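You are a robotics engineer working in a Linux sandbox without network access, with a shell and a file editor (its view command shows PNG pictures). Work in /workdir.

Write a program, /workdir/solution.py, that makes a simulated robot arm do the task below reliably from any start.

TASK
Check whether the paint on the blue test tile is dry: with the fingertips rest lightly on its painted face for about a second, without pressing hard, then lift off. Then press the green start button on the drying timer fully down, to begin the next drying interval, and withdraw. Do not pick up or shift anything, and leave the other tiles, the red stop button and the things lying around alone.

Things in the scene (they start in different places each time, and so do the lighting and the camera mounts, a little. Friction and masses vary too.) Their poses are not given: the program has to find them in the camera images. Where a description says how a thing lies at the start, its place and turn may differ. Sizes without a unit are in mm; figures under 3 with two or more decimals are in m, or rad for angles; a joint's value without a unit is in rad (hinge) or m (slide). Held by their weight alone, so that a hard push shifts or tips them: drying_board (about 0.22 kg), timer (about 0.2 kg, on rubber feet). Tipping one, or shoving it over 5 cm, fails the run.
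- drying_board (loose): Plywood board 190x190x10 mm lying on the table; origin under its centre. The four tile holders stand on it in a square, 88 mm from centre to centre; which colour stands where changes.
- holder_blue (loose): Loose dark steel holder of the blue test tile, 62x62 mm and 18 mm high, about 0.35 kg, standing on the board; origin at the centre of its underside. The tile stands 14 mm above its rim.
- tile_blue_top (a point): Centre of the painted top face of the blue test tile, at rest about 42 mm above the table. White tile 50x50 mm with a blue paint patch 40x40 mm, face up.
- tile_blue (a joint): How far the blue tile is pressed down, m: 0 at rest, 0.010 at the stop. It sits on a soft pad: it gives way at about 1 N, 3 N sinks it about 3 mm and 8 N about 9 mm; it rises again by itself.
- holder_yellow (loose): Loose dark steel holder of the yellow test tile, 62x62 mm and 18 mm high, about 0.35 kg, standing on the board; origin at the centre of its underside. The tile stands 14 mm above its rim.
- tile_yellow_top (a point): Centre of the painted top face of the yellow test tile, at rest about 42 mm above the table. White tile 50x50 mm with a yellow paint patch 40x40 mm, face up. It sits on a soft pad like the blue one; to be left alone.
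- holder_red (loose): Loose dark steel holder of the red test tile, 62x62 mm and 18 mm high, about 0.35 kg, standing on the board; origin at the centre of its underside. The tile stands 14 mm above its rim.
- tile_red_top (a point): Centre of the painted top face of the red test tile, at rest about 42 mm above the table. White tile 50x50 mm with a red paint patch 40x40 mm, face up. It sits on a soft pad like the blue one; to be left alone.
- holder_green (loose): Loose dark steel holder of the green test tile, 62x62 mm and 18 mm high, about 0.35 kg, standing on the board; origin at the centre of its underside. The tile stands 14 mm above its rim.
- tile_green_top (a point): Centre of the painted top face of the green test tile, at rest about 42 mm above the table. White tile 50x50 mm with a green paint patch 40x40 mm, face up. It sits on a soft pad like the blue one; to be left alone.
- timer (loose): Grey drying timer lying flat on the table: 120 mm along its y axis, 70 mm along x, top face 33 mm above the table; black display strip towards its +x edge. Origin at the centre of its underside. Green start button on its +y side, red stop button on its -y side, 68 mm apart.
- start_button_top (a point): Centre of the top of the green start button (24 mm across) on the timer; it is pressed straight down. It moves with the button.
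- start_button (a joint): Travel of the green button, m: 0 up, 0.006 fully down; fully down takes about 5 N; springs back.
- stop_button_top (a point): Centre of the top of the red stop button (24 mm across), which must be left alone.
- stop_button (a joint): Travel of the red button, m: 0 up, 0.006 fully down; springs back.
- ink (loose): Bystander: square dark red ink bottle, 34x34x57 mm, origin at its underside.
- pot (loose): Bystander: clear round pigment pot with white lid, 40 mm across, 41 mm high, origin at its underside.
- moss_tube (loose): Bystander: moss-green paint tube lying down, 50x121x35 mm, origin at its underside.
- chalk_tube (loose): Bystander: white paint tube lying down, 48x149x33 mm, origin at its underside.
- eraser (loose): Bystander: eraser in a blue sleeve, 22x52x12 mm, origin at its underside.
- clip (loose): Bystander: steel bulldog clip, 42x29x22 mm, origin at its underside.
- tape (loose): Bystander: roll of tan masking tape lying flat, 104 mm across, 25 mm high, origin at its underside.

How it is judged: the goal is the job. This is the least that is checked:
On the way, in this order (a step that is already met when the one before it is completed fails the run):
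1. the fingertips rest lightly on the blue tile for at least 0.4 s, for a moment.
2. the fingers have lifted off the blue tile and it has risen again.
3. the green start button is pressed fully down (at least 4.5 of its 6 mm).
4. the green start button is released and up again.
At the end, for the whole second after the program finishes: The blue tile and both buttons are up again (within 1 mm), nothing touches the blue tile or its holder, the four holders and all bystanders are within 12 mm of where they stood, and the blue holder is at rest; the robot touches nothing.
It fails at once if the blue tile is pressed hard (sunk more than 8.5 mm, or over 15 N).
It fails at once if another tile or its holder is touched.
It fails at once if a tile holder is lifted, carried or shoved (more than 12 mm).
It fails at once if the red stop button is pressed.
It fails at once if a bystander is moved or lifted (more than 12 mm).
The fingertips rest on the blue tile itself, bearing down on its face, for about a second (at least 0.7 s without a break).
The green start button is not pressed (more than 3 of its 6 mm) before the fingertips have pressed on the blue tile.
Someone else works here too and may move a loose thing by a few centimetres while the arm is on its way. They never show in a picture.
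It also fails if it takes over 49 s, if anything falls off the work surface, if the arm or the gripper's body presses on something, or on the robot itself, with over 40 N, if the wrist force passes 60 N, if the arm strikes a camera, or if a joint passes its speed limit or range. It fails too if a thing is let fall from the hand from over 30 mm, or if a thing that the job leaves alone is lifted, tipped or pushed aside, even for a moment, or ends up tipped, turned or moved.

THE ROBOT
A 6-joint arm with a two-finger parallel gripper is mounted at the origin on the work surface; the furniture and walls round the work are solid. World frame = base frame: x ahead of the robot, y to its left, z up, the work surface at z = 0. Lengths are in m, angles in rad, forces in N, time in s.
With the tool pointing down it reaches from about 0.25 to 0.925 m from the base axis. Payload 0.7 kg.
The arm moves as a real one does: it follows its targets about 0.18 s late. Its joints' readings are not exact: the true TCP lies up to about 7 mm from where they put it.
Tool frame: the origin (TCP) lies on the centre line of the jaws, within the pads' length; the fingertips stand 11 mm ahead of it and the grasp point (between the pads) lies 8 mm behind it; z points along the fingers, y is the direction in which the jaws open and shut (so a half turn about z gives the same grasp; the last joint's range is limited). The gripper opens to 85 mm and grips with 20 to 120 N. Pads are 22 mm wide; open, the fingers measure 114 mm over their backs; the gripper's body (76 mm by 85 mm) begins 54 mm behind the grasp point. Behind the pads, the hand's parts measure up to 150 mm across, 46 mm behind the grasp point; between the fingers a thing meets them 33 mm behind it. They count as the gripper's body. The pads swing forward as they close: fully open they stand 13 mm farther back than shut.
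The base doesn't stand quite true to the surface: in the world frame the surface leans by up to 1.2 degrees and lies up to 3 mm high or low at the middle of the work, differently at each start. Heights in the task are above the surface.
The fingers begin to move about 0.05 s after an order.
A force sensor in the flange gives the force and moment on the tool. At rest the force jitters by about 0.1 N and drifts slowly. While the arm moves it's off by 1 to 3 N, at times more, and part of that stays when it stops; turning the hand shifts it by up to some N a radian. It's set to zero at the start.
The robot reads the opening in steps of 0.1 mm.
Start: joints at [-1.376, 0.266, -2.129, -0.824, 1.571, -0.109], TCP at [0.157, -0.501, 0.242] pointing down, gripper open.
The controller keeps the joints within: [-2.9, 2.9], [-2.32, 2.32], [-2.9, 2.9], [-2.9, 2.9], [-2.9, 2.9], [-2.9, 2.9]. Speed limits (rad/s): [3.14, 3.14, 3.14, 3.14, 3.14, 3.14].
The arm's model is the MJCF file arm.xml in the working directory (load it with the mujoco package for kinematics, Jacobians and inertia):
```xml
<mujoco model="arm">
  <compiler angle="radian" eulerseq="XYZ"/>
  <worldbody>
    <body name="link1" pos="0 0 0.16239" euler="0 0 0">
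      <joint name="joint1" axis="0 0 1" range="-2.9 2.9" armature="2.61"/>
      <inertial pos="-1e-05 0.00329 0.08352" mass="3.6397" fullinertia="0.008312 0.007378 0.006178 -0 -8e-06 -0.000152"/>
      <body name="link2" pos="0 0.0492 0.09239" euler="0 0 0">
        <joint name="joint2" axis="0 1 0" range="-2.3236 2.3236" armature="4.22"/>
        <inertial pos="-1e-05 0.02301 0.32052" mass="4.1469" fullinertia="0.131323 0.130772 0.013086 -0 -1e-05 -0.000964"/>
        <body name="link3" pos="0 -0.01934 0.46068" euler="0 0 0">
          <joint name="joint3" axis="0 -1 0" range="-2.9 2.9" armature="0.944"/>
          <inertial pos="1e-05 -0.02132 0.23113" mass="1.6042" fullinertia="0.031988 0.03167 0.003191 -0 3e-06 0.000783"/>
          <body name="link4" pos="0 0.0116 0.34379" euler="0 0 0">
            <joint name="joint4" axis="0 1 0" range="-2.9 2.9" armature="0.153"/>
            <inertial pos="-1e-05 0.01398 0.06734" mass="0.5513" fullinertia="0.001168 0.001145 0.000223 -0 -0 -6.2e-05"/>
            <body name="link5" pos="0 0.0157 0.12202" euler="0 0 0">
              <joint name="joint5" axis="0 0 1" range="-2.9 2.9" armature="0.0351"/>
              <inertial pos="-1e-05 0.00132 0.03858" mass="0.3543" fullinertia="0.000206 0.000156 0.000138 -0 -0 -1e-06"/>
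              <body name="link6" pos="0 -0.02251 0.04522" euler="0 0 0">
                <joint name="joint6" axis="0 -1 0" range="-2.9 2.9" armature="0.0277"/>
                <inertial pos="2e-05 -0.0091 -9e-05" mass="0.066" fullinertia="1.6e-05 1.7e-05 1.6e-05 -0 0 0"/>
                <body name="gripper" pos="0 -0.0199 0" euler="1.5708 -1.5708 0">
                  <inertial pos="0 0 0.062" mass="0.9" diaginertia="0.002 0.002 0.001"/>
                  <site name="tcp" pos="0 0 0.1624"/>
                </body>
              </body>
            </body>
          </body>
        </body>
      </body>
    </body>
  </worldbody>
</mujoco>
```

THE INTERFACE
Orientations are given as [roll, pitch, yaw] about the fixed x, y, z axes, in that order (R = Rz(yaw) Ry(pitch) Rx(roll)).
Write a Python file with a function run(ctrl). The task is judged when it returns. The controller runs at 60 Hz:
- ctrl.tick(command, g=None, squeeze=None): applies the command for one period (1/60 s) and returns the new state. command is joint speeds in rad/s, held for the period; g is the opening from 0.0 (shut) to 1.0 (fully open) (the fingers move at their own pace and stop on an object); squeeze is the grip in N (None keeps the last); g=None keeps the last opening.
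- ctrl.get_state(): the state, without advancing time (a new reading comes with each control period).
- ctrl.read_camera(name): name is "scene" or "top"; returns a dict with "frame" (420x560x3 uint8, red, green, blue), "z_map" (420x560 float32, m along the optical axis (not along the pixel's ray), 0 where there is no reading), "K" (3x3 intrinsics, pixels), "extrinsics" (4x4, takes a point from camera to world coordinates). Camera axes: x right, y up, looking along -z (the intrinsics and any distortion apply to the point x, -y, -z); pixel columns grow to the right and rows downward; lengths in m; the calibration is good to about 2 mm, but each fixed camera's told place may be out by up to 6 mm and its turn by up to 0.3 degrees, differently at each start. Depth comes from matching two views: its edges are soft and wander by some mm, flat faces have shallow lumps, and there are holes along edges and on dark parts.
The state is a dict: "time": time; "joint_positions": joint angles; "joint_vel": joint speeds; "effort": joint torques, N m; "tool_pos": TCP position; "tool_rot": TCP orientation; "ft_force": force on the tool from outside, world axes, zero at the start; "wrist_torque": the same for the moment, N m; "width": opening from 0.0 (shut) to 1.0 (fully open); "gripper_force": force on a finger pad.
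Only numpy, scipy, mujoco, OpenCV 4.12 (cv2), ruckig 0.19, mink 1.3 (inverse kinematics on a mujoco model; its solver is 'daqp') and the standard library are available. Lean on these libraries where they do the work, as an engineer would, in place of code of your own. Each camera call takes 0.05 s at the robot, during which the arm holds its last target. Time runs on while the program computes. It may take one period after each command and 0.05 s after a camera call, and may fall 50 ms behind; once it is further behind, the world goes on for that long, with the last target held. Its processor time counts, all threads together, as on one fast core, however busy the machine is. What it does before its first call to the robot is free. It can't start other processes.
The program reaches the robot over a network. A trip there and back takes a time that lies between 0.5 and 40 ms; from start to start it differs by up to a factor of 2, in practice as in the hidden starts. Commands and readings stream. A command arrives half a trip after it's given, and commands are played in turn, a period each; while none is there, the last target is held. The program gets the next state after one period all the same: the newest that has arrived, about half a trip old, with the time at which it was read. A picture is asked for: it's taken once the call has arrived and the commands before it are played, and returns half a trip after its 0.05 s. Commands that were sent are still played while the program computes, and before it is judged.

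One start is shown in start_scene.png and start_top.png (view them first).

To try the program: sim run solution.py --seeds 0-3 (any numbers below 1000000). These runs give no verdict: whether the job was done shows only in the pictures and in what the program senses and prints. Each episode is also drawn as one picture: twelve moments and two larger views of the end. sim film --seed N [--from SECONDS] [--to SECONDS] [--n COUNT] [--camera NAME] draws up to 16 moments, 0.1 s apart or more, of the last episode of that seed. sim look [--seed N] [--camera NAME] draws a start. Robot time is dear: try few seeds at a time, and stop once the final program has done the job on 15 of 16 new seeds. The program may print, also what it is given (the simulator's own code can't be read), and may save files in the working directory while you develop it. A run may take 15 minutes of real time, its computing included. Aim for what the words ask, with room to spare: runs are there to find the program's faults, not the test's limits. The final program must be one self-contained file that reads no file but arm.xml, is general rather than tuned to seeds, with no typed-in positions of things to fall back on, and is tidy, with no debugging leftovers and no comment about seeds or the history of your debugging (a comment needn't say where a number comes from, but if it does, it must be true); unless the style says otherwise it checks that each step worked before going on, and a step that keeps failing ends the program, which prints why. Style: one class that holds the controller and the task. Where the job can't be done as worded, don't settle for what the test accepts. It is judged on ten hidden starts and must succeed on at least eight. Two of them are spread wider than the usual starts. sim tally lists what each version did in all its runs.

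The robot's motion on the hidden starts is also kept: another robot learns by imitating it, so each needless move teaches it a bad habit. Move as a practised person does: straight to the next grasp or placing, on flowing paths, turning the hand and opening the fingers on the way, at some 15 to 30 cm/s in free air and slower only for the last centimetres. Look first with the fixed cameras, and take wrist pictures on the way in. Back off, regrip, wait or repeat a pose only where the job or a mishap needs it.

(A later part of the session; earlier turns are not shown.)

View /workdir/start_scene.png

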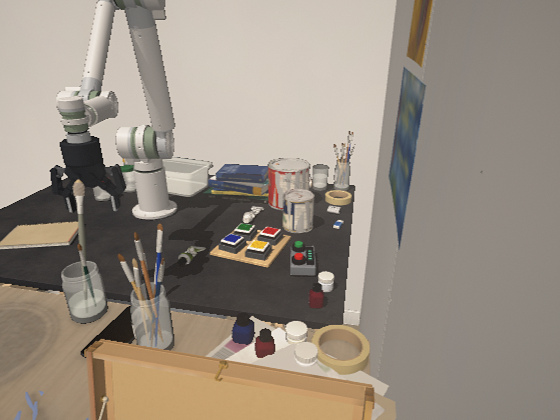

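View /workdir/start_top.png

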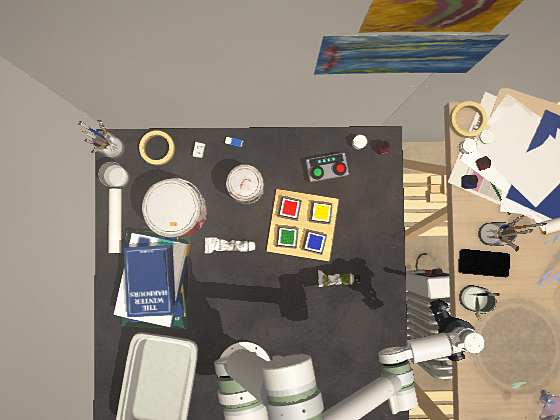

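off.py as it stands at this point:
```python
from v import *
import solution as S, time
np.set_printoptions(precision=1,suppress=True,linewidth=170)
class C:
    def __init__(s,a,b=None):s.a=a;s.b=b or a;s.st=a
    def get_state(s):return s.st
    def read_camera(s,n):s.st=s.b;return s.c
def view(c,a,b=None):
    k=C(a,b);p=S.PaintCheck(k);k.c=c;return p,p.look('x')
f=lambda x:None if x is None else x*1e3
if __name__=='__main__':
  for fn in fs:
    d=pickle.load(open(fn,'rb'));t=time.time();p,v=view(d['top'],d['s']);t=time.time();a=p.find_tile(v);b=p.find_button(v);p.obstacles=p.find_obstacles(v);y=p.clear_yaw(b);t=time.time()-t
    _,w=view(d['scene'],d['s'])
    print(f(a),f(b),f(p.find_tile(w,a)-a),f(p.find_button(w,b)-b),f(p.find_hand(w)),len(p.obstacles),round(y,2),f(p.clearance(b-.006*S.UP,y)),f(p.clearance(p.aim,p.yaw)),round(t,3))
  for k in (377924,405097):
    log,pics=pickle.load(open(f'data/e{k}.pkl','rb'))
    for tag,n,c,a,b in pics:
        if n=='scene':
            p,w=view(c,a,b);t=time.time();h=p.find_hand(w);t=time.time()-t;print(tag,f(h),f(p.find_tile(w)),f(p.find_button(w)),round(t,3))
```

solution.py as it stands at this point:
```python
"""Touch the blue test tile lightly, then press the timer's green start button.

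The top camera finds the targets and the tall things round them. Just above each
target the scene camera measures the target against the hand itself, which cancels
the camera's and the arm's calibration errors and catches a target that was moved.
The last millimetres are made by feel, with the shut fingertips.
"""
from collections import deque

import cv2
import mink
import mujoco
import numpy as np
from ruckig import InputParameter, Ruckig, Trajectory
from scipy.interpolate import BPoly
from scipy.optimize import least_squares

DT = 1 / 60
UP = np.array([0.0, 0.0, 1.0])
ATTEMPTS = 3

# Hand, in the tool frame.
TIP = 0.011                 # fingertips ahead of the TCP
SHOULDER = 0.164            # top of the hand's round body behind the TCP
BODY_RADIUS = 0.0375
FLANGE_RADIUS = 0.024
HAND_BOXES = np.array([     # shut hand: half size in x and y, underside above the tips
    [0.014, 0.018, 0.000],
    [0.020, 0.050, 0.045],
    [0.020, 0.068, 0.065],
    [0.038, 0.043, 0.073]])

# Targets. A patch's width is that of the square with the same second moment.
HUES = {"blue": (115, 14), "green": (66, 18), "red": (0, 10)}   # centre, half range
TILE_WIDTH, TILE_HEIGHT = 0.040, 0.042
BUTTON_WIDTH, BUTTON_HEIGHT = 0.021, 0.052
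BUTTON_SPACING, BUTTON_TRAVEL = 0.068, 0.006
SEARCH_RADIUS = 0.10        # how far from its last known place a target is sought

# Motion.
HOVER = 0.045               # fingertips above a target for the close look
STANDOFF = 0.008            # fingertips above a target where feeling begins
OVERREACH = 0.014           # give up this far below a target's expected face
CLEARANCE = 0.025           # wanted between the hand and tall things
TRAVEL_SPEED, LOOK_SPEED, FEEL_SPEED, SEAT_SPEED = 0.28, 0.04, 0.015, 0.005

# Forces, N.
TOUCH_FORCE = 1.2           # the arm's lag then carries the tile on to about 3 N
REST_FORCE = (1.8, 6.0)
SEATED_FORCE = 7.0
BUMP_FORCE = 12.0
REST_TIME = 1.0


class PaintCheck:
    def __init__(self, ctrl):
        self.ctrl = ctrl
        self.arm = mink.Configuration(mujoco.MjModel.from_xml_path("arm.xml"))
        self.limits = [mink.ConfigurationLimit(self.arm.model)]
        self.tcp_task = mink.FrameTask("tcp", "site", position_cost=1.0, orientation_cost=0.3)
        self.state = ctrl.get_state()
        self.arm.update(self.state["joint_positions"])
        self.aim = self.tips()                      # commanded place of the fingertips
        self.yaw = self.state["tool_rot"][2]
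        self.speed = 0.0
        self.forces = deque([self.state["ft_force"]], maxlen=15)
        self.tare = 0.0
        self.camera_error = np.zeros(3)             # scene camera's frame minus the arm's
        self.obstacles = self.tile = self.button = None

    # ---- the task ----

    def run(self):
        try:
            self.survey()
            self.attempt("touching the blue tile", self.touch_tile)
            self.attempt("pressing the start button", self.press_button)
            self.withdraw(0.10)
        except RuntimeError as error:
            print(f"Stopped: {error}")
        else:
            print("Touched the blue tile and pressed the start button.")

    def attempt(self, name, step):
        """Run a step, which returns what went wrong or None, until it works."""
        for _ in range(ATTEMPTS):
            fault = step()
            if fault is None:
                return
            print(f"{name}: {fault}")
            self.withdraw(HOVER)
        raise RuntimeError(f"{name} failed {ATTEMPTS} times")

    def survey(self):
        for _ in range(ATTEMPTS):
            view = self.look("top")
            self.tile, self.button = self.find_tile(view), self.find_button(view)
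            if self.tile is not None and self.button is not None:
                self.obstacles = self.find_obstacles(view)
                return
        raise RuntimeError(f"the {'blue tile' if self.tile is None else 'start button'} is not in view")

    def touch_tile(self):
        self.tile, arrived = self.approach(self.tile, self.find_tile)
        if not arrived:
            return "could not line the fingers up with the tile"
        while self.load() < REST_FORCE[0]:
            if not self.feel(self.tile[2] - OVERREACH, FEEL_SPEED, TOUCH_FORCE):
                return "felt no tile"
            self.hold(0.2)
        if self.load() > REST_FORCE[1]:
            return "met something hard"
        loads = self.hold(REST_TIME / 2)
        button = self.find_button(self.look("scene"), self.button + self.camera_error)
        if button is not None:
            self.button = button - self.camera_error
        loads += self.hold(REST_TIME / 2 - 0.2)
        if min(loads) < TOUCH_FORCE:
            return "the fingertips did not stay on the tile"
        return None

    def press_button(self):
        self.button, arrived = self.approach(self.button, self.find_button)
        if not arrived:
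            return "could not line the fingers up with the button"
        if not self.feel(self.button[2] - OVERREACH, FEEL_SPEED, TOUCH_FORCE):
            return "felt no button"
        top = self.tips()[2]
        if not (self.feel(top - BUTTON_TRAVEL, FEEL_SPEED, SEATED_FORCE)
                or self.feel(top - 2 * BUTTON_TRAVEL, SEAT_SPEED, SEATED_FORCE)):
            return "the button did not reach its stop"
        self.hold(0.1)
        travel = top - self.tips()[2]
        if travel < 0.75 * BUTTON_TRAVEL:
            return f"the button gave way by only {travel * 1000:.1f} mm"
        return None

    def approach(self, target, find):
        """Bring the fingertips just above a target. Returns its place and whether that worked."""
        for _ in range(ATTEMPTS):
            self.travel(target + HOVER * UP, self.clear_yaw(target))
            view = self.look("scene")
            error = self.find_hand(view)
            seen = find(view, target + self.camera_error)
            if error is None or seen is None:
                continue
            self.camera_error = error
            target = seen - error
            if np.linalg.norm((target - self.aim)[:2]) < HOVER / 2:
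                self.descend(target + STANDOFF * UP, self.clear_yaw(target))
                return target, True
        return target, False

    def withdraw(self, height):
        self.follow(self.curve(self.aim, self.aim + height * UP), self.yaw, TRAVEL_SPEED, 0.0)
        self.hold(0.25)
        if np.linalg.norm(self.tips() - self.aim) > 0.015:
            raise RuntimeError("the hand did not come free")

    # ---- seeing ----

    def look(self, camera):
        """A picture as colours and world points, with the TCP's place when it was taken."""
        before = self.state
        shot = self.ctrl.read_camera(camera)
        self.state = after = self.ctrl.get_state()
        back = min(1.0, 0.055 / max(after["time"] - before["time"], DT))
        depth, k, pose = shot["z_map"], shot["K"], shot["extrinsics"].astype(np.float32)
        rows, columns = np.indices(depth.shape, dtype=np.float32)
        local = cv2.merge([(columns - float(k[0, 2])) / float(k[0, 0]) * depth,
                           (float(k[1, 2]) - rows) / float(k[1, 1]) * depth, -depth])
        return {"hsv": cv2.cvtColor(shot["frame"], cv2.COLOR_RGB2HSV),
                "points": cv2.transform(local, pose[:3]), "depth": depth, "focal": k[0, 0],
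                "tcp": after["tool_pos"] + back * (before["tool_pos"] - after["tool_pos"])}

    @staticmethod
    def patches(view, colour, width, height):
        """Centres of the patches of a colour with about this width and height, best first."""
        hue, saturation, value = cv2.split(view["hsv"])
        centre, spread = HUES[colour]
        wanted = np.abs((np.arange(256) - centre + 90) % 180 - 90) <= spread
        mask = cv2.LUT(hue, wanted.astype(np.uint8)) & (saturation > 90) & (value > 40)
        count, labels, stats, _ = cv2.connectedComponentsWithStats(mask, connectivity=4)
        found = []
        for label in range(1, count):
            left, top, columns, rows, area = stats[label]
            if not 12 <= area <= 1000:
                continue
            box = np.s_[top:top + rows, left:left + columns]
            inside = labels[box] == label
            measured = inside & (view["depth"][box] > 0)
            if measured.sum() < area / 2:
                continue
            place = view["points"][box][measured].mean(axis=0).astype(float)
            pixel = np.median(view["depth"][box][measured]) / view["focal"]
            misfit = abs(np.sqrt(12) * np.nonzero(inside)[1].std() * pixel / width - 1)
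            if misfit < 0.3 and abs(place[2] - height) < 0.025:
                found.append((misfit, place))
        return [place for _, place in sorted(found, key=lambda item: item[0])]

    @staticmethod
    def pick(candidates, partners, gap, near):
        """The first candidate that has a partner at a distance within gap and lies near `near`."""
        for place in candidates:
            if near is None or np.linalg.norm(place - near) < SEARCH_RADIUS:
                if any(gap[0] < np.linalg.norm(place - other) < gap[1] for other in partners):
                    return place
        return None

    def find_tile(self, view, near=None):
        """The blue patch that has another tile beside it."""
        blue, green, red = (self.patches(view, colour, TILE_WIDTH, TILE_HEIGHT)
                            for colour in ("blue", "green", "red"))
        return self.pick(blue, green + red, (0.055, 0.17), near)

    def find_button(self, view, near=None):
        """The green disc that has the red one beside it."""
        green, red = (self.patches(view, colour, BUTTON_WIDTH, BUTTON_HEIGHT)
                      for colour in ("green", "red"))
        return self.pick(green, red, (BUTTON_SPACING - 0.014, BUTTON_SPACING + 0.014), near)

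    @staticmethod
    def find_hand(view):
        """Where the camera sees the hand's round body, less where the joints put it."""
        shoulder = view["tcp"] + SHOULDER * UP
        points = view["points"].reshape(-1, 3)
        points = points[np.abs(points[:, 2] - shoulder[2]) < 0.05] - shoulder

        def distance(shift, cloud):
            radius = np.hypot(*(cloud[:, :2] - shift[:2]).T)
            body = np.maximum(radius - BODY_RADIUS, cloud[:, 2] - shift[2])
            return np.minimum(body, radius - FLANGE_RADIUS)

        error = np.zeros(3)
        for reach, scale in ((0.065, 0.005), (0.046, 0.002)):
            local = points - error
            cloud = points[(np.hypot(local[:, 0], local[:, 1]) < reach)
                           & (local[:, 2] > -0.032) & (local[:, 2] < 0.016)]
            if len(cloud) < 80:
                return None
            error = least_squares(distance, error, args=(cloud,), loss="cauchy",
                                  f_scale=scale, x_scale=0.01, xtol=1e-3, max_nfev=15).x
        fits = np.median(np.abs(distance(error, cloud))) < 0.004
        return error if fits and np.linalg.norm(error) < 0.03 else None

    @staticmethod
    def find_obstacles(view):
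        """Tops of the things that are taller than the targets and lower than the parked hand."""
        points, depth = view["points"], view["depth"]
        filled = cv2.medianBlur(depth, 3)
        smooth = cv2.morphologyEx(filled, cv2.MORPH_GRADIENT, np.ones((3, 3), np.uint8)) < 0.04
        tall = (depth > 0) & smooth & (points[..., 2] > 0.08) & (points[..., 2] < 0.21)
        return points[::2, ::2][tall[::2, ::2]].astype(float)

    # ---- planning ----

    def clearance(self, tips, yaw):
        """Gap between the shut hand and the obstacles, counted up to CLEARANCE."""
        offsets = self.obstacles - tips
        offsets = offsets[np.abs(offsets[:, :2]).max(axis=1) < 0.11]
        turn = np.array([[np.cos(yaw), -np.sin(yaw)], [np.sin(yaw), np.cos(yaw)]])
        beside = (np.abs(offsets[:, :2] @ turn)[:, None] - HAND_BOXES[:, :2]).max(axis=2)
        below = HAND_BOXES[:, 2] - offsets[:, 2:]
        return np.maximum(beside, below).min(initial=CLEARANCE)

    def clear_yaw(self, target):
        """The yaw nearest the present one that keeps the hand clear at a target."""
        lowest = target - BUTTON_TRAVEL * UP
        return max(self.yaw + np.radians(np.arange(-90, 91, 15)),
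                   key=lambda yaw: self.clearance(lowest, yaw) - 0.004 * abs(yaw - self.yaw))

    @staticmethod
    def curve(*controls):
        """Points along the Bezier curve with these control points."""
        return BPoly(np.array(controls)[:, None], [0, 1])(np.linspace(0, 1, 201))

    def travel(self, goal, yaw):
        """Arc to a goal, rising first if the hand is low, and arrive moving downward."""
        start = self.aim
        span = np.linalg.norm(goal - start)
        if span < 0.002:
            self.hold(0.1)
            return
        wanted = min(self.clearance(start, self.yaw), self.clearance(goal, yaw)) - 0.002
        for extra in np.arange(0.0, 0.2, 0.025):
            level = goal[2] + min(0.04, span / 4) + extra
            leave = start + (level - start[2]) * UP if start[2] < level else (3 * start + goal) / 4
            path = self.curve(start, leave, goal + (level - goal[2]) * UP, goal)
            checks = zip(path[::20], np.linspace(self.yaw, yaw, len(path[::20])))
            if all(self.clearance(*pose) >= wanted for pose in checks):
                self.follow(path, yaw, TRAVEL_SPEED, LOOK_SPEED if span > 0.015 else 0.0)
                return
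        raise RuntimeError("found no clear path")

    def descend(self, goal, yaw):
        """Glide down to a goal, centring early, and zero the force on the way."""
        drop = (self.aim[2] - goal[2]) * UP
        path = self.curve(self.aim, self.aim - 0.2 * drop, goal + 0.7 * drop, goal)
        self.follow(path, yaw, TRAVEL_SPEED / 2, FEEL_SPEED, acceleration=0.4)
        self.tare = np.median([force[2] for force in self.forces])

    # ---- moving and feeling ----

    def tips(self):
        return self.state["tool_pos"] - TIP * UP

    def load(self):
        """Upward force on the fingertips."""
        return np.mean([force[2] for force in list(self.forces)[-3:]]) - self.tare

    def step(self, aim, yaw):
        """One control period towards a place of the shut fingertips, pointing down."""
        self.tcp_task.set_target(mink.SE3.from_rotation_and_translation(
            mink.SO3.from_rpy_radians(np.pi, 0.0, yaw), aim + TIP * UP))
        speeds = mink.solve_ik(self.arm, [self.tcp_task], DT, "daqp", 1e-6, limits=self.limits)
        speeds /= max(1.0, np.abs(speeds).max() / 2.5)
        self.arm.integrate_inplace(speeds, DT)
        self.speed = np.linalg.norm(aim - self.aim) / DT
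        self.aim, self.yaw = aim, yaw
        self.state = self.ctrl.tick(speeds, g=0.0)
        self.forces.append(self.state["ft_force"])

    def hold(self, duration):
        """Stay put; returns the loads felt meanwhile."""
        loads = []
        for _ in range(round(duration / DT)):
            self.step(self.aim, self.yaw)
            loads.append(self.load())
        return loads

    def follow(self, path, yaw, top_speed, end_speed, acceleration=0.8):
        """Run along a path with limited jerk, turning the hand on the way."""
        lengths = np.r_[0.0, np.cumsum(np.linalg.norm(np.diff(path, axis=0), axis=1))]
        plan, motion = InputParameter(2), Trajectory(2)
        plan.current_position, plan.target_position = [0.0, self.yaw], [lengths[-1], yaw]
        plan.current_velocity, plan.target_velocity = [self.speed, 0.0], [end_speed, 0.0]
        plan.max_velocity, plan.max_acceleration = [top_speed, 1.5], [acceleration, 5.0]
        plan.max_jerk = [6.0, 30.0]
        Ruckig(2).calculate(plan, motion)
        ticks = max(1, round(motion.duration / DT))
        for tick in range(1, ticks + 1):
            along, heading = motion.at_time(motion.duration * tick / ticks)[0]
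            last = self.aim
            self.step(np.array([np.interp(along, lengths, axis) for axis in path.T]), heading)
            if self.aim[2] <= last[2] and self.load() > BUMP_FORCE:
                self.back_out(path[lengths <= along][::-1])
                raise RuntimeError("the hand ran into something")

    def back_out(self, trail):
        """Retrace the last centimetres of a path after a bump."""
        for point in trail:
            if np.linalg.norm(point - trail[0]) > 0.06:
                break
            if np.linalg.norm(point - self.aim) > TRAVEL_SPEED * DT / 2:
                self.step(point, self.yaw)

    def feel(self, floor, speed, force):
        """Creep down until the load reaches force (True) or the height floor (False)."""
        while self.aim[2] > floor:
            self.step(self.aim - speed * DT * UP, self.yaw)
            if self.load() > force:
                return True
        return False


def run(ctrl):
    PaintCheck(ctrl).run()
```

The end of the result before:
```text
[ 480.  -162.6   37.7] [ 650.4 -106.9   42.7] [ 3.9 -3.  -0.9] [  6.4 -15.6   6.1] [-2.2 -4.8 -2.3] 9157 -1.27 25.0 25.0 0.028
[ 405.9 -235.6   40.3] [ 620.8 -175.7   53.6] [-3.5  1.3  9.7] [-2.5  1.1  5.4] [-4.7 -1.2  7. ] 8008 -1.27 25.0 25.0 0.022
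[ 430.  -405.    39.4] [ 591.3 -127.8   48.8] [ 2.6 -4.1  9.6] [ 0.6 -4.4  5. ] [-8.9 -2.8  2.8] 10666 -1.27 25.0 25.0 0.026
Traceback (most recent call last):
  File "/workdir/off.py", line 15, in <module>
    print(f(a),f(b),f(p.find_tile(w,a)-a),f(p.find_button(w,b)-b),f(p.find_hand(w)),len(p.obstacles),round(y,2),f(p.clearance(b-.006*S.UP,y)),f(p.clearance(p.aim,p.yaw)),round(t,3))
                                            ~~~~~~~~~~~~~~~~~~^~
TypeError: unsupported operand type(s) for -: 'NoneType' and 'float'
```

```bash
cd /workdir; cat > v5.py <<'E'
from off import *
ims=[]
for fn in fs:
    d=pickle.load(open(fn,'rb'));p,v=view(d['top'],d['s']);b=p.find_button(v);_,w=view(d['scene'],d['s'])
    print(fn,[ [ (x-b)*1e3 for x in p.patches(w,c,.021,.052) if np.linalg.norm(x-b)<.1] for c in('green','red')])
    c=d['scene'];T=c['extrinsics'];K=c['K'];x=T[:3,:3].T@(b-T[:3,3]);u=int(K[0,2]+K[0,0]*x[0]/-x[2]);vv=int(K[1,2]-K[0,0]*x[1]/-x[2])
    sl=np.s_[vv-12:vv+26,u-19:u+19];h=w['hsv'][sl].astype(int)
    m=np.zeros((38,38,3),np.uint8);ok=(h[...,1]>90)&(h[...,2]>40)
    m[...,1]=255*(ok&(abs(h[...,0]-66)<=18));m[...,2]=255*(ok&((h[...,0]<=10)|(h[...,0]>=170)));m[...,0]=255*(c['z_map'][sl]==0)
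    ims.append(cv2.resize(np.vstack([c['frame'][sl][...,::-1],m]),None,fx=8,fy=8,interpolation=0))
cv2.imwrite('a.png',np.vstack([np.hstack(ims[:5]),np.hstack(ims[5:])]))
E
python v5.py
```

View /workdir/a.png

```text
data/g405097.pkl [[array([ 25. , -56.7,  -6.6]), array([  6.4, -15.6,   6.1])], [array([-16.1, -72.8,   4.1])]]
data/g377924.pkl [[array([-2.5,  1.1,  5.4])], [array([ -8. , -65.6,   3.9])]]
data/g399122.pkl [[array([ 0.6, -4.4,  5. ])], [array([-25.9, -59.6,   1.5])]]
data/g344667.pkl [[array([ -1.1,  21.1, -14.5]), array([ 29.4, -26.3, -21.6])], [array([ -4.4, -61. ,  -7.3])]]
data/g354361.pkl [[array([ 25. , -41.4, -13.4]), array([ 1. , -0.5, -0.5])], [array([-13.2, -68.2,  -1.3])]]
data/g357339.pkl [[array([-8.5,  9.8, -6.3]), array([ 19.5, -31.5, -17. ])], [array([-17.4, -61.6,  -4.7])]]
data/g385998.pkl [[array([-1.3,  3.6, -2.8])], [array([-22.8, -59.7,  -3.6])]]
data/g362633.pkl [[array([-5.8, -3.7, -0.6]), array([ 20.5, -32.9, -16.3])], [array([-18.2, -68.8,  -1.6])]]
data/g364480.pkl [[array([  4.1,  11.7, -10.8])], [array([ 14. , -62.6,  -6.9])]]
data/g374361.pkl [[array([-11.3,   2.9,  -1.5])], [array([  6.5, -63.9,  -0.9])]]
```

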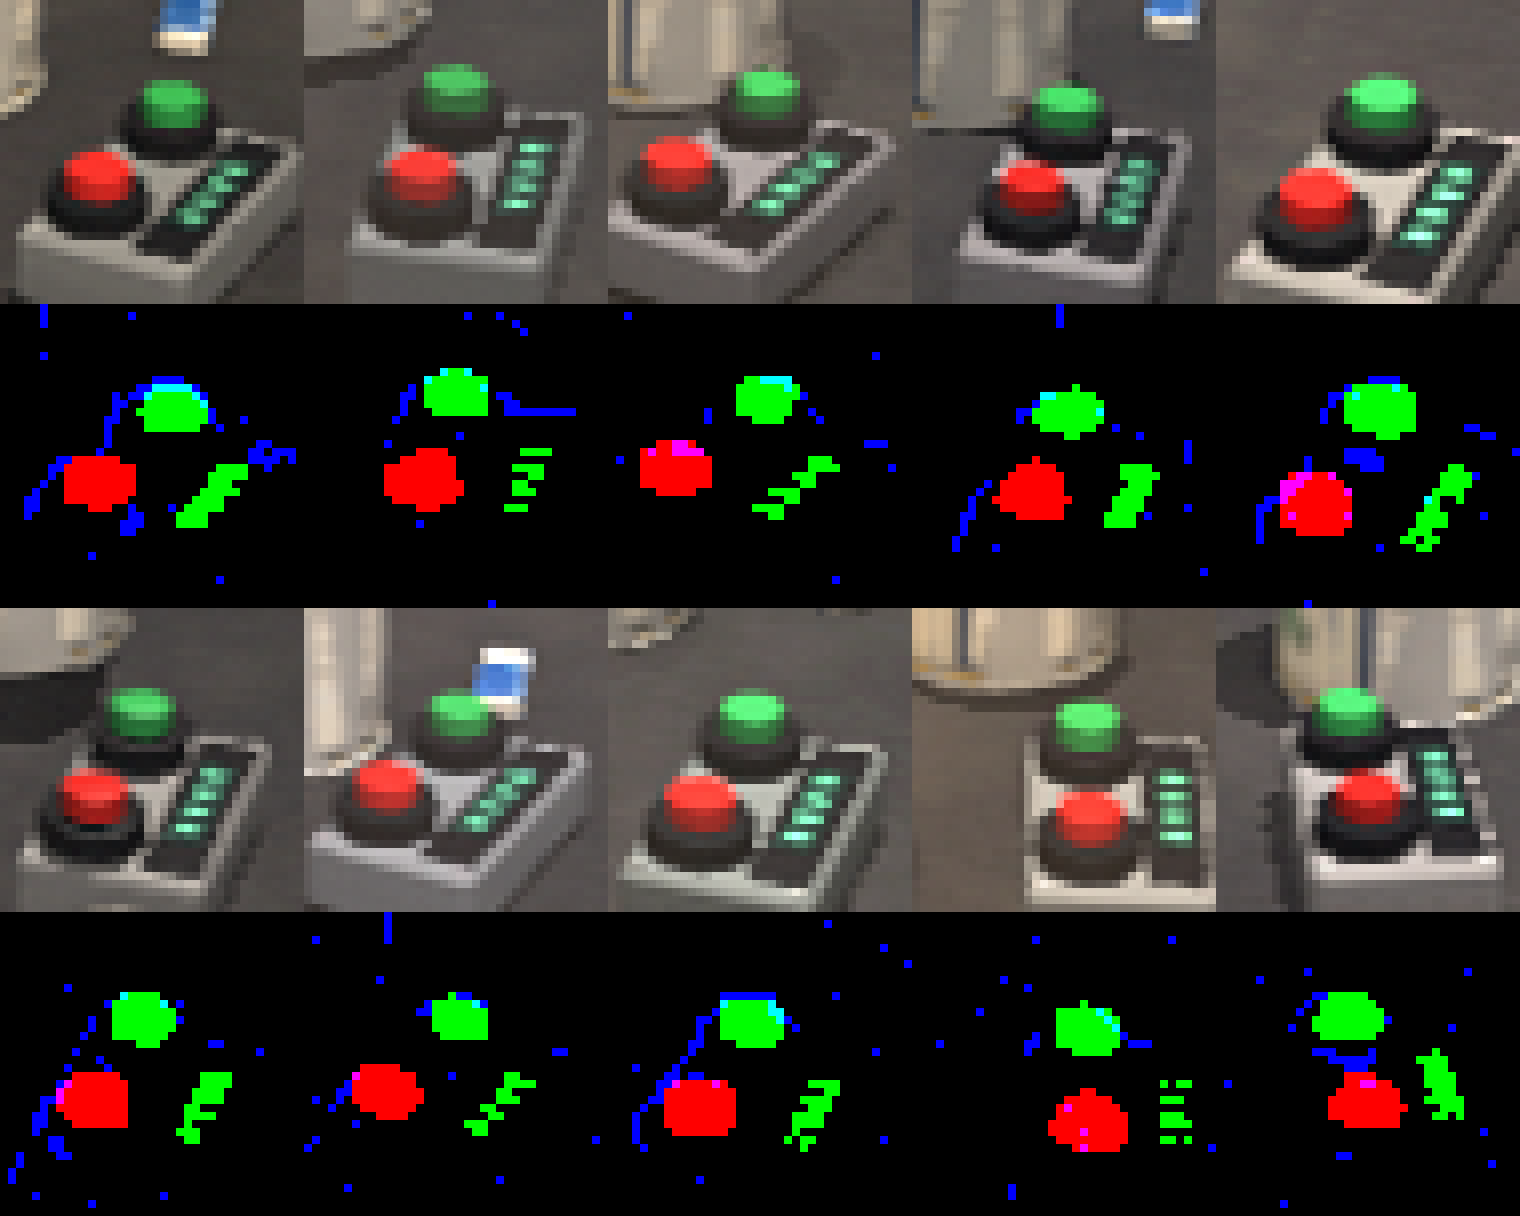

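```bash
cd /workdir; python - <<'E'
s=open('solution.py').read()
a=s.index('    def look(self');b=s.index('    @staticmethod\n    def pick')
s=s[:a]+'''    def look(self, camera):
        """A picture as colours and world points, with the TCP's place when it was taken."""
        before = self.state
        shot = self.ctrl.read_camera(camera)
        self.state = after = self.ctrl.get_state()
        back = min(1.0, 0.055 / max(after["time"] - before["time"], DT))
        depth, k, pose = shot["z_map"], shot["K"], shot["extrinsics"]
        to_ray = pose[:3, :3] @ np.diag([1.0, -1.0, -1.0]) @ np.linalg.inv(k)
        rows, columns = np.indices(depth.shape, dtype=np.float32)
        points = cv2.transform(cv2.merge([columns * depth, rows * depth, depth]),
                               np.c_[to_ray, pose[:3, 3]])
        return {"hsv": cv2.cvtColor(shot["frame"], cv2.COLOR_RGB2HSV), "depth": depth,
                "points": points, "table": self.fit_table(points),
                "eye": pose[:3, 3], "to_ray": to_ray, "focal": k[0, 0],
                "tcp": after["tool_pos"] + back * (before["tool_pos"] - after["tool_pos"])}

    @staticmethod
    def fit_table(points):
        """The work surface ahead of the robot: plane @ [x, y, z, 1] is the height above it."""
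        points = points[::3, ::3].reshape(-1, 3)
        points = points[(np.abs(points[:, 2]) < 0.03) & (points[:, 0] > 0.2)
                        & (np.hypot(points[:, 0], points[:, 1]) < 0.8)]
        design, heights = np.c_[points[:, :2], np.ones(len(points))], points[:, 2]
        flat = np.ones(len(points), bool)
        for tolerance in (0.012, 0.008, 0.006, 0.005, 0.004, 0.004, 0.004):
            slope_x, slope_y, level = fit = np.linalg.lstsq(design[flat], heights[flat], rcond=None)[0]
            flat = np.abs(heights - design @ fit) < tolerance
        return np.array([-slope_x, -slope_y, 1.0, -level])

    @staticmethod
    def patches(view, colour, width, height, side=0.0):
        """Top centres of the patches of a colour with about this width and height, best first.

        Depth is unreliable near edges, so it only vets a patch: the place is where the
        line of sight meets the known height. side is the height of a coloured side wall.
        """
        hue, saturation, value = cv2.split(view["hsv"])
        centre, spread = HUES[colour]
        wanted = np.abs((np.arange(256) - centre + 90) % 180 - 90) <= spread
        mask = cv2.LUT(hue, wanted.astype(np.uint8)) & (saturation > 90) & (value > 40)
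        _, labels, stats, centroids = cv2.connectedComponentsWithStats(mask, connectivity=4)
        normal, level = view["table"][:3], view["table"][3]
        found = []
        for label in np.flatnonzero((stats[:, 4] >= 12) & (stats[:, 4] <= 1000)):
            left, top, columns, rows, area = stats[label]
            box = np.s_[top:top + rows, left:left + columns]
            inside = labels[box] == label
            measured = view["points"][box][inside & (view["depth"][box] > 0)]
            if len(measured) < area / 3 or abs(np.median(measured @ normal) + level - height) > 0.018:
                continue
            ray = view["to_ray"] @ np.r_[centroids[label], 1.0]
            depth = (height - side / 2 - level - normal @ view["eye"]) / (normal @ ray)
            misfit = abs(np.sqrt(12) * np.nonzero(inside)[1].std() * depth / view["focal"] / width - 1)
            if misfit < 0.35:
                found.append((misfit, view["eye"] + depth * ray + side / 2 * UP))
        return [place for _, place in sorted(found, key=lambda item: item[0])]

'''+s[b:]
s=s.replace("BUTTON_WIDTH, BUTTON_HEIGHT)\n","BUTTON_WIDTH, BUTTON_HEIGHT, BUTTON_SIDE)\n").replace("BUTTON_WIDTH, BUTTON_HEIGHT = 0.021, 0.052","BUTTON_WIDTH, BUTTON_HEIGHT, BUTTON_SIDE = 0.022, 0.053, 0.008").replace("0.014, BUTTON_SPACING + 0.014","0.011, BUTTON_SPACING + 0.011")
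open('solution.py','w').write(s)
E
python off.py
cat > v6.py <<'E'
from off import *
ims=[]
for fn in fs:
    d=pickle.load(open(fn,'rb'));p,v=view(d['top'],d['s']);b=p.find_button(v);a=p.find_tile(v);_,w=view(d['scene'],d['s'])
    o=[]
    for x in (v,w):
        H=x['points']@x['table'][:3]+x['table'][3]
        bb=p.find_button(x,b);r=[np.linalg.norm(q-bb) for q in p.patches(x,'red',.022,.053,.008)]
        aa=p.find_tile(x,a)
        o+=[x['table']*1e3,np.array([min(r,key=lambda t:abs(t-.068)),np.median(H[(np.linalg.norm((x['points']-aa)[...,:2],axis=2)<.015)&(H>.02)]),np.median(H[(np.linalg.norm((x['points']-bb)[...,:2],axis=2)<.007)&(H>.02)])])*1e3]
        im=cv2.applyColorMap(np.clip((H+.01)/.02*255,0,255).astype(np.uint8),cv2.COLORMAP_TURBO)[100:350,80:420];ims.append(im)
    print(*o)
cv2.imwrite('a.png',np.vstack([np.hstack(ims[i:i+4]) for i in (0,4,8,12,16)]))
E
python v6.py
```

View /workdir/a.png

```text
[ 479.9 -162.6   37.4] [ 650.3 -106.9   45.6] [  7.5 -14.    5.8] [  6.2 -10.2   6.1] [-2.2 -4.8 -2.3] 9157 -1.27 25.0 25.0 0.026
[ 405.8 -235.3   43.1] [ 621.3 -175.9   54.5] [-2.2 -3.3  9.6] [-2.9  0.3  9.6] [-4.7 -1.2  7. ] 8008 -1.27 25.0 25.0 0.021
[ 430.  -404.6   41.3] [ 591.7 -127.9   49.1] [ 3.3 -6.   8.7] [ 0.5 -2.2  8.7] [-8.9 -2.8  2.8] 10666 -1.27 25.0 25.0 0.025
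[ 380.5 -209.7   38.2] [ 601.4 -129.2   53.9] [-1.  10.3 -8.2] [-0.6 11.2 -7.7] [-8.7  2.4 -7.4] 8076 -1.27 25.0 25.0 0.023
[ 352.7 -351.3   33.4] [ 624.7 -244.9   46. ] [ 2.8 -5.1  2.5] [0.4 0.3 2.3] [-5.4 -2.6 -1.8] 6544 -1.27 25.0 25.0 0.02
[ 487.5 -280.5   38.7] [ 618.3 -174.2   52.3] [-8.   3.1 -1.1] [-8.6  5.9 -1.1] [-10.5   2.8  -3.2] 7599 -1.27 25.0 25.0 0.026
[ 492.4 -324.1   43.4] [629.9 -82.3  53.3] [-0.3 -0.5  3.4] [-1.7  1.8  3.8] [-4.6 -2.1  0.6] 11600 -0.74 25.0 25.0 0.021
[ 509.  -201.2   41.3] [ 633.9 -195.1   54.4] [-4.3 -0.9  0.5] [-5.8  1.4 -0.5] [-6.5  2.2 -1.1] 8112 -1.27 25.0 25.0 0.024
[ 397.  -269.7   42.9] [ 594.4 -174.1   52.2] [ 5.8  1.7 -4.9] [ 5.1  4.8 -3.9] [-3.3  0.7 -6.6] 10562 -1.27 25.0 25.0 0.024
[ 381.3 -394.6   45.2] [ 546.  -139.2   52.1] [-9.9 -1.6  2.4] [-11.8   2.4   3.9] [-10.2   1.2   0.7] 11577 -1.27 25.0 25.0 0.024
start [-4.7 -1.2  7. ] [ 403.6 -238.6   52.6] [ 618.4 -175.6   64.1] 0.012
way [-3.7 -0.7  7.5] [ 403.6 -238.6   52.6] [ 618.3 -175.    63.8] 0.013
way [-4.  -0.1  7.6] [ 403.7 -238.7   52.7] [ 618.4 -175.6   64. ] 0.012
way [-2.5 -0.1  5.8] [ 403.6 -238.6   52.7] [ 618.1 -174.5   63.7] 0.013
way [-3.  -1.6  6.7] [ 403.7 -238.8   52.8] [ 618.4 -175.5   64. ] 0.012
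way [-4.6 -3.8  6.4] [ 403.7 -238.8   52.8] [ 618.4 -175.2   63.8] 0.013
way [-2.9 -4.8  7.9] [ 403.6 -239.3   52.9] [ 618.1 -174.6   63.7] 0.012
hover [-2.1 -4.3  7.5] [ 403.6 -239.4   52.9] [ 618.1 -174.6   63.7] 0.012
touch [-3.5 -3.8  8.1] [ 407.2 -250.6   52.5] [ 618.4 -175.5   64. ] 0.01
way [-2.3 -5.8  7.7] [ 402.9 -238.    52.7] [ 618.1 -174.8   63.9] 0.013
way [-2.8 -4.2  7. ] [ 403.2 -238.2   52.7] [ 618.3 -174.9   63.7] 0.013
way [-1.7 -6.4  8.4] [ 403.3 -238.3   52.5] [ 618.4 -175.2   63.9] 0.013
way [-0.7 -6.6  6.5] [ 403.2 -238.6   52.8] [ 618.4 -175.6   64. ] 0.012
hover2 [-2.1 -7.9  7.4] [ 403.1 -238.5   52.7] [ 618.6 -175.6   64. ] 0.013
touch2 [-3.6 -7.7  6.4] [ 403.1 -238.3   52.6] None 0.013
start [-2.2 -4.8 -2.3] [ 487.5 -176.6   43.2] [ 656.5 -117.1   51.7] 0.015
way [-2.5 -3.6 -2.4] [ 487.5 -176.7   43.2] [ 656.5 -117.3   51.8] 0.013
way [-2.2 -3.4 -3.6] [ 487.6 -177.1   43.4] [ 656.6 -117.8   52.1] 0.012
way [-0.8 -2.5 -2.7] [ 487.6 -176.9   43.3] [ 656.5 -117.4   51.9] 0.011
way [-4.  -6.8 -0.9] [ 487.5 -176.7   43.3] [ 656.5 -116.9   51.6] 0.012
way [-1.6 -8.9 -1.4] [ 487.7 -176.9   43.4] [ 656.6 -117.7   52. ] 0.01
way [-2.3 -7.5 -1. ] [ 487.8 -176.7   43.3] [ 656.6 -117.6   52. ] 0.011
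hover [-2.  -8.  -1.1] [ 487.  -176.5   43.2] [ 656.5 -117.    51.7] 0.014
touch [ 0.4 -7.4 -0.5] [ 491.5 -188.    43.2] [ 656.5 -117.3   51.8] 0.011
way [-0.6 -8.4 -0.9] [ 486.7 -176.4   43.3] [ 656.5 -117.3   51.8] 0.012
way [-1.5 -7.9 -0.2] [ 486.9 -176.5   43.3] [ 656.5 -117.3   51.8] 0.015
way [ 0.6 -8.6 -0.3] [ 487.  -176.4   43.4] [ 656.6 -117.6   52. ] 0.013
way [ 0.4 -8.9  1. ] [ 487.  -176.5   43.4] [ 656.3 -117.7   52. ] 0.015
hover2 [-2.2 -9.3  1.1] [ 486.9 -176.1   43.2] [ 656.2 -117.    51.7] 0.011
touch2 [-1.6 -8.8  1.1] [ 487.  -176.5   43.4] [ 660.1 -125.5   51.7] 0.012
[  17.1   -3.  1000.    -4.1] [68.3 43.3 51.5] [  15.4   -2.  1000.    -9. ] [68.4 38.2 54. ]
[   1.2  -12.3 1000.    -4.4] [68.1 38.7 52.9] [   3.1  -17.8 1000.   -16.1] [68.6 40.4 53. ]
[  14.     3.4 1000.    -4. ] [68.4 40.3 55.1] [  14.3    3.6 1000.   -12.8] [67.6 41.6 53.4]
[ -20.8   -2.3 1000.    11.3] [68.4 41.4 52. ] [ -22.8   -3.6 1000.    20. ] [68.3 41.7 50.3]
[   0.8  -16.5 1000.     2.5] [67.9 38.9 53.9] [   2.2  -17.  1000.    -0.8] [67.4 42.1 55.4]
[  -6.4  -16.6 1000.     1.8] [68.2 41.3 53.3] [  -4.   -19.4 1000.     1. ] [67.  42.1 53. ]
[  12.3   -2.6 1000.    -8.3] [69.2 42.1 57.1] [  12.7   -4.8 1000.   -12.6] [68.4 43.  52.6]
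[ -15.6  -18.4 1000.     4.9] [68.7 42.  54.7] [  -7.6  -18.4 1000.     0.3] [67.  42.3 55.7]
[   7.     3.4 1000.    -2.7] [67.9 38.7 55.2] [   2.6    2.5 1000.     3.6] [68.9 41.2 52.6]
[  14.6    6.8 1000.    -6.1] [68.2 42.6 55.9] [  12.5    2.6 1000.    -9.3] [67.4 42.2 54.2]
```

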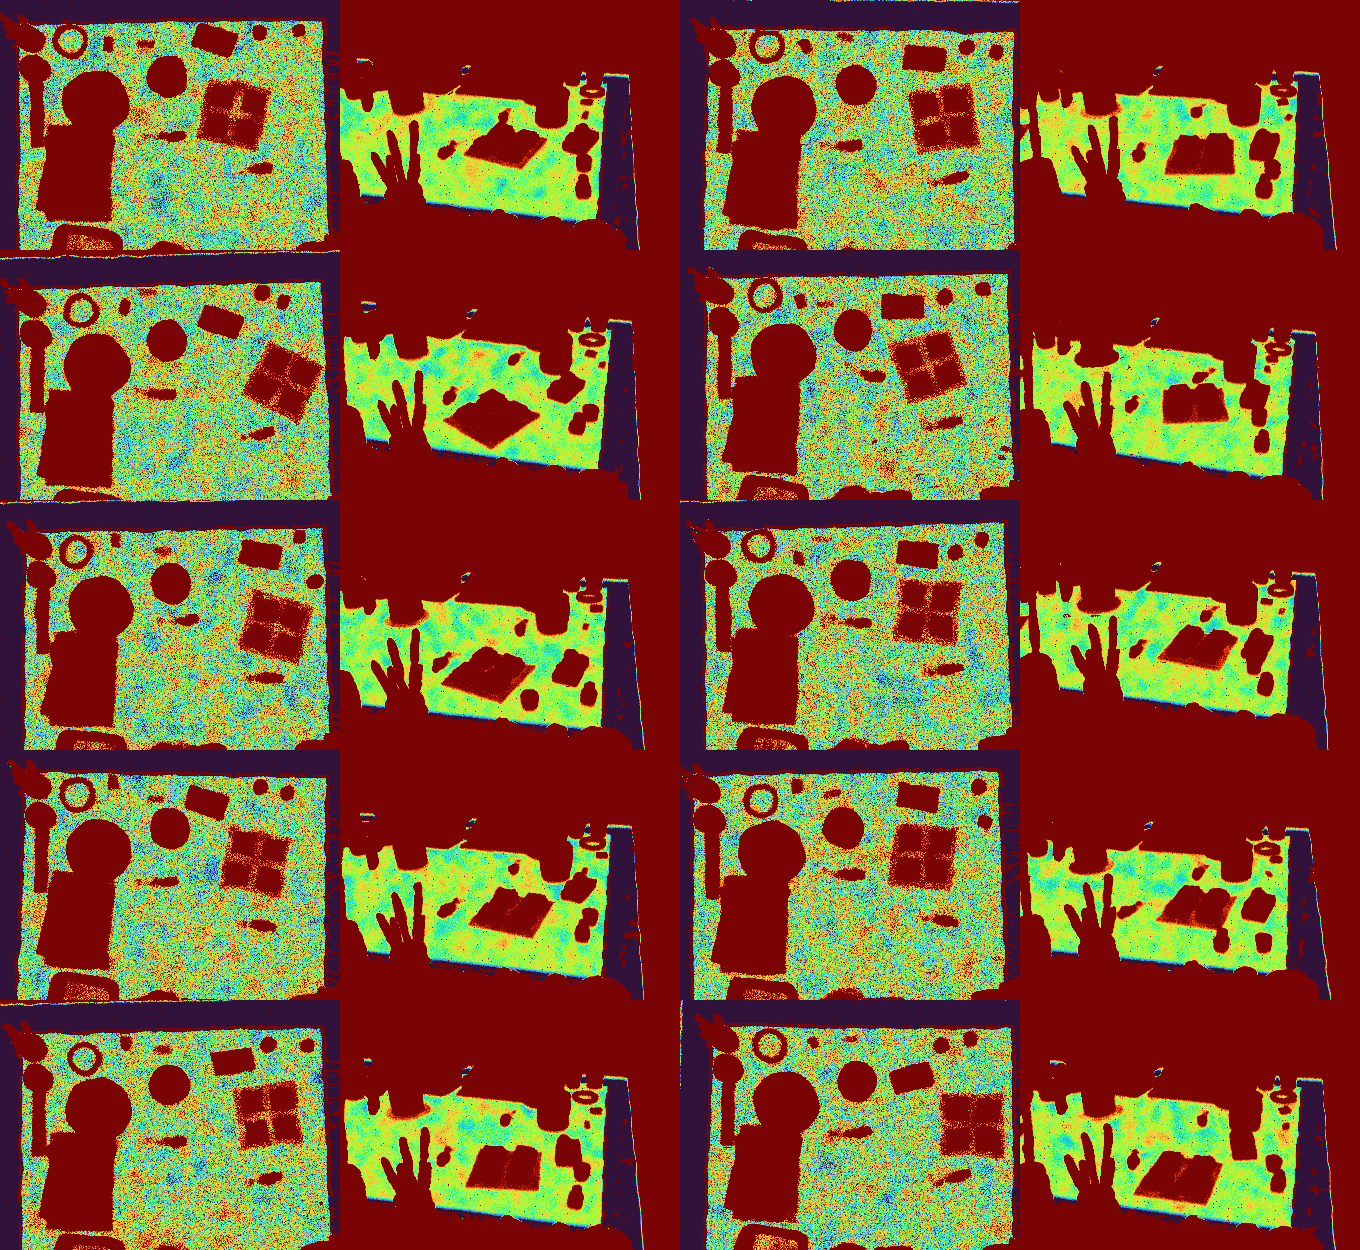

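```bash
cd /workdir; sed -i 's/0.022, 0.053, 0.008/0.022, 0.055, 0.009/' solution.py
cat > tail.py <<'E'

import pickle
np.set_printoptions(precision=1,suppress=True,linewidth=170)
class Tap:
    def __init__(s,c): s.c=c;s.log=[];s.pics=[];s.p=None
    def get_state(s): return s.c.get_state()
    def read_camera(s,n):
        a=s.c.get_state();c=s.c.read_camera(n);s.pics.append((len(s.log),n,c,a,s.c.get_state()));return c
    def tick(s,v,**k):
        st=s.c.tick(v,**k);s.log.append((s.p.aim.copy(),v.copy(),st,s.p.tare));return st
class Dev(PaintCheck):
    def approach(s,t,f):
        n=len(s.ctrl.pics);r=super().approach(t,f);s.tg=r[0]
        print(f"t={s.state['time']:.2f} looks {len(s.ctrl.pics)-n} tgt",r[0]*1e3,'shift',(r[0]-t)*1e3,'cam',s.camera_error*1e3,f'yaw {s.yaw:.2f} tare {s.tare:.2f}');return r
    def feel(s,*a):
        r=super().feel(*a);print(f"  feel {r} t={s.state['time']:.2f} at",(s.tips()-s.tg)*1e3,f'{s.load():.1f}N');return r
    def hold(s,d):
        r=super().hold(d)
        if d!=.25:print(f"  hold {d:.1f} {min(r):.1f}..{max(r):.1f}N at",(s.tips()-s.tg)*1e3)
        return r
def run(ctrl):
    t=Tap(ctrl);t.p=p=Dev(t);p.run()
    k=int(abs(t.pics[0][2]['extrinsics'][0,3])*1e6);print(k)
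    t.read_camera('scene')
    pickle.dump((t.log,t.pics),open(f'/workdir/data/r{k}.pkl','wb'))
E
cat solution.py tail.py > dev.py; sim run dev.py --seeds 0-3
```

```text
seed 0: ran (10.72 s)
  peaks (forces smoothed over 0.04 s; joint_speed as a share of its limit): {'wrist_N': 11.85, 'joint_speed': 0.29}
  printed:
    t=2.48 looks 1 tgt [ 406.4 -235.4   46.2] shift [ 0.6 -0.1  3.1] cam [-2.8 -3.9  6.7] yaw -1.27 tare -0.02
      feel True t=3.62 at [ 0.4 -0.3 -6. ] 1.2N
      hold 0.2 1.3..3.4N at [ 0.3 -0.2 -8.4]
      hold 0.5 3.4..4.2N at [ 0.3 -0.2 -8.8]
      hold 0.3 3.8..4.1N at [ 0.3 -0.2 -8.9]
    t=6.72 looks 1 tgt [ 620.7 -172.    58.1] shift [-0.7  1.9 -0.8] cam [-1.8 -6.7  7.9] yaw -1.27 tare 0.18
      feel True t=7.69 at [ 0.4 -0.1 -3.1] 1.5N
      feel False t=7.88 at [ 0.5 -0.1 -5.6] 3.2N
      feel True t=8.14 at [ 0.6 -0.2 -8.6] 7.8N
      hold 0.1 8.2..9.8N at [ 0.9 -0.3 -8.6]
    Touched the blue tile and pressed the start button.
    377924
seed 1: ran (11.06 s)
  peaks (forces smoothed over 0.04 s; joint_speed as a share of its limit): {'wrist_N': 13.38, 'joint_speed': 0.27}
  printed:
    t=2.82 looks 1 tgt [ 488.3 -168.5   45.4] shift [ 8.4 -5.9  8. ] cam [-1.1 -8.1 -2.2] yaw -1.27 tare 0.89
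      feel True t=4.03 at [ 0.7 -0.3 -6.9] 1.2N
      hold 0.2 1.4..3.2N at [ 0.7 -0.3 -9.3]
      hold 0.5 3.2..3.7N at [ 0.7 -0.3 -9.7]
      hold 0.3 3.5..3.8N at [ 0.7 -0.3 -9.7]
    t=6.97 looks 1 tgt [ 658.8 -111.1   54.9] shift [ 0.9  1.2 -1.1] cam [-2.  -9.1 -1.2] yaw -1.27 tare -0.06
      feel True t=8.00 at [ 0.5 -0.1 -4.2] 1.8N
      feel False t=8.18 at [ 0.5 -0.1 -6.8] 3.4N
      feel True t=8.50 at [ 0.5 -0.1 -9.9] 7.9N
      hold 0.1 8.9..10.4N at [  0.7  -0.2 -10. ]
    Touched the blue tile and pressed the start button.
    405097
seed 2: ran (10.48 s)
  peaks (forces smoothed over 0.04 s; joint_speed as a share of its limit): {'wrist_N': 12.89, 'joint_speed': 0.2}
  printed:
    t=2.62 looks 1 tgt [ 489.1 -278.6   38.7] shift [1.6 1.9 0. ] cam [-9.6  0.8 -1. ] yaw -1.27 tare 0.37
      feel True t=3.54 at [ 0.4 -0.3 -2.5] 1.2N
      hold 0.2 1.2..3.1N at [ 0.5 -0.3 -4.8]
      hold 0.5 3.1..3.7N at [ 0.4 -0.3 -5.2]
      hold 0.3 3.5..3.9N at [ 0.4 -0.3 -5.2]
    t=6.43 looks 1 tgt [ 615.7 -170.    55.8] shift [-3.5  1.6  1.7] cam [-5.8 -1.3 -2.6] yaw -1.27 tare 0.22
      feel True t=7.43 at [ 0.5 -0.2 -3.7] 1.6N
      feel False t=7.62 at [ 0.6 -0.2 -6.2] 3.3N
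      feel True t=7.92 at [ 0.7 -0.2 -9.2] 7.6N
      hold 0.1 8.7..10.3N at [ 0.9 -0.3 -9.3]
    Touched the blue tile and pressed the start button.
    357339
seed 3: ran (10.7 s)
  peaks (forces smoothed over 0.04 s; joint_speed as a share of its limit): {'wrist_N': 16.1, 'joint_speed': 0.32}
  printed:
    t=2.52 looks 1 tgt [ 387.1 -204.4   38.3] shift [6.6 5.3 0.1] cam [-6.8  1.9 -8.2] yaw -1.27 tare 0.15
      feel True t=3.52 at [ 0.4 -0.3 -3.8] 1.2N
      hold 0.2 1.4..2.9N at [ 0.4 -0.2 -6.1]
      hold 0.5 3.1..3.6N at [ 0.4 -0.2 -6.5]
      hold 0.3 3.5..3.9N at [ 0.4 -0.2 -6.6]
    t=6.67 looks 1 tgt [ 604.8 -123.2   57. ] shift [-3.1  0.2  0.2] cam [-4.2 -0.7 -8.5] yaw -1.27 tare 0.22
      feel True t=7.67 at [ 0.5 -0.  -3.5] 1.4N
      feel False t=7.86 at [ 0.6 -0.  -6.1] 2.8N
      feel True t=8.12 at [ 0.7 -0.  -9.1] 7.7N
      hold 0.1 9.0..11.7N at [ 0.8 -0.  -9.1]
    Touched the blue tile and pressed the start button.
    344667
seed 0 drawn, picture: /workdir/pics/film_16_0.png
seed 1 drawn, picture: /workdir/pics/film_16_1.png
seed 2 drawn, picture: /workdir/pics/film_16_2.png
seed 3 drawn, picture: /workdir/pics/film_16_3.png
4 run
```

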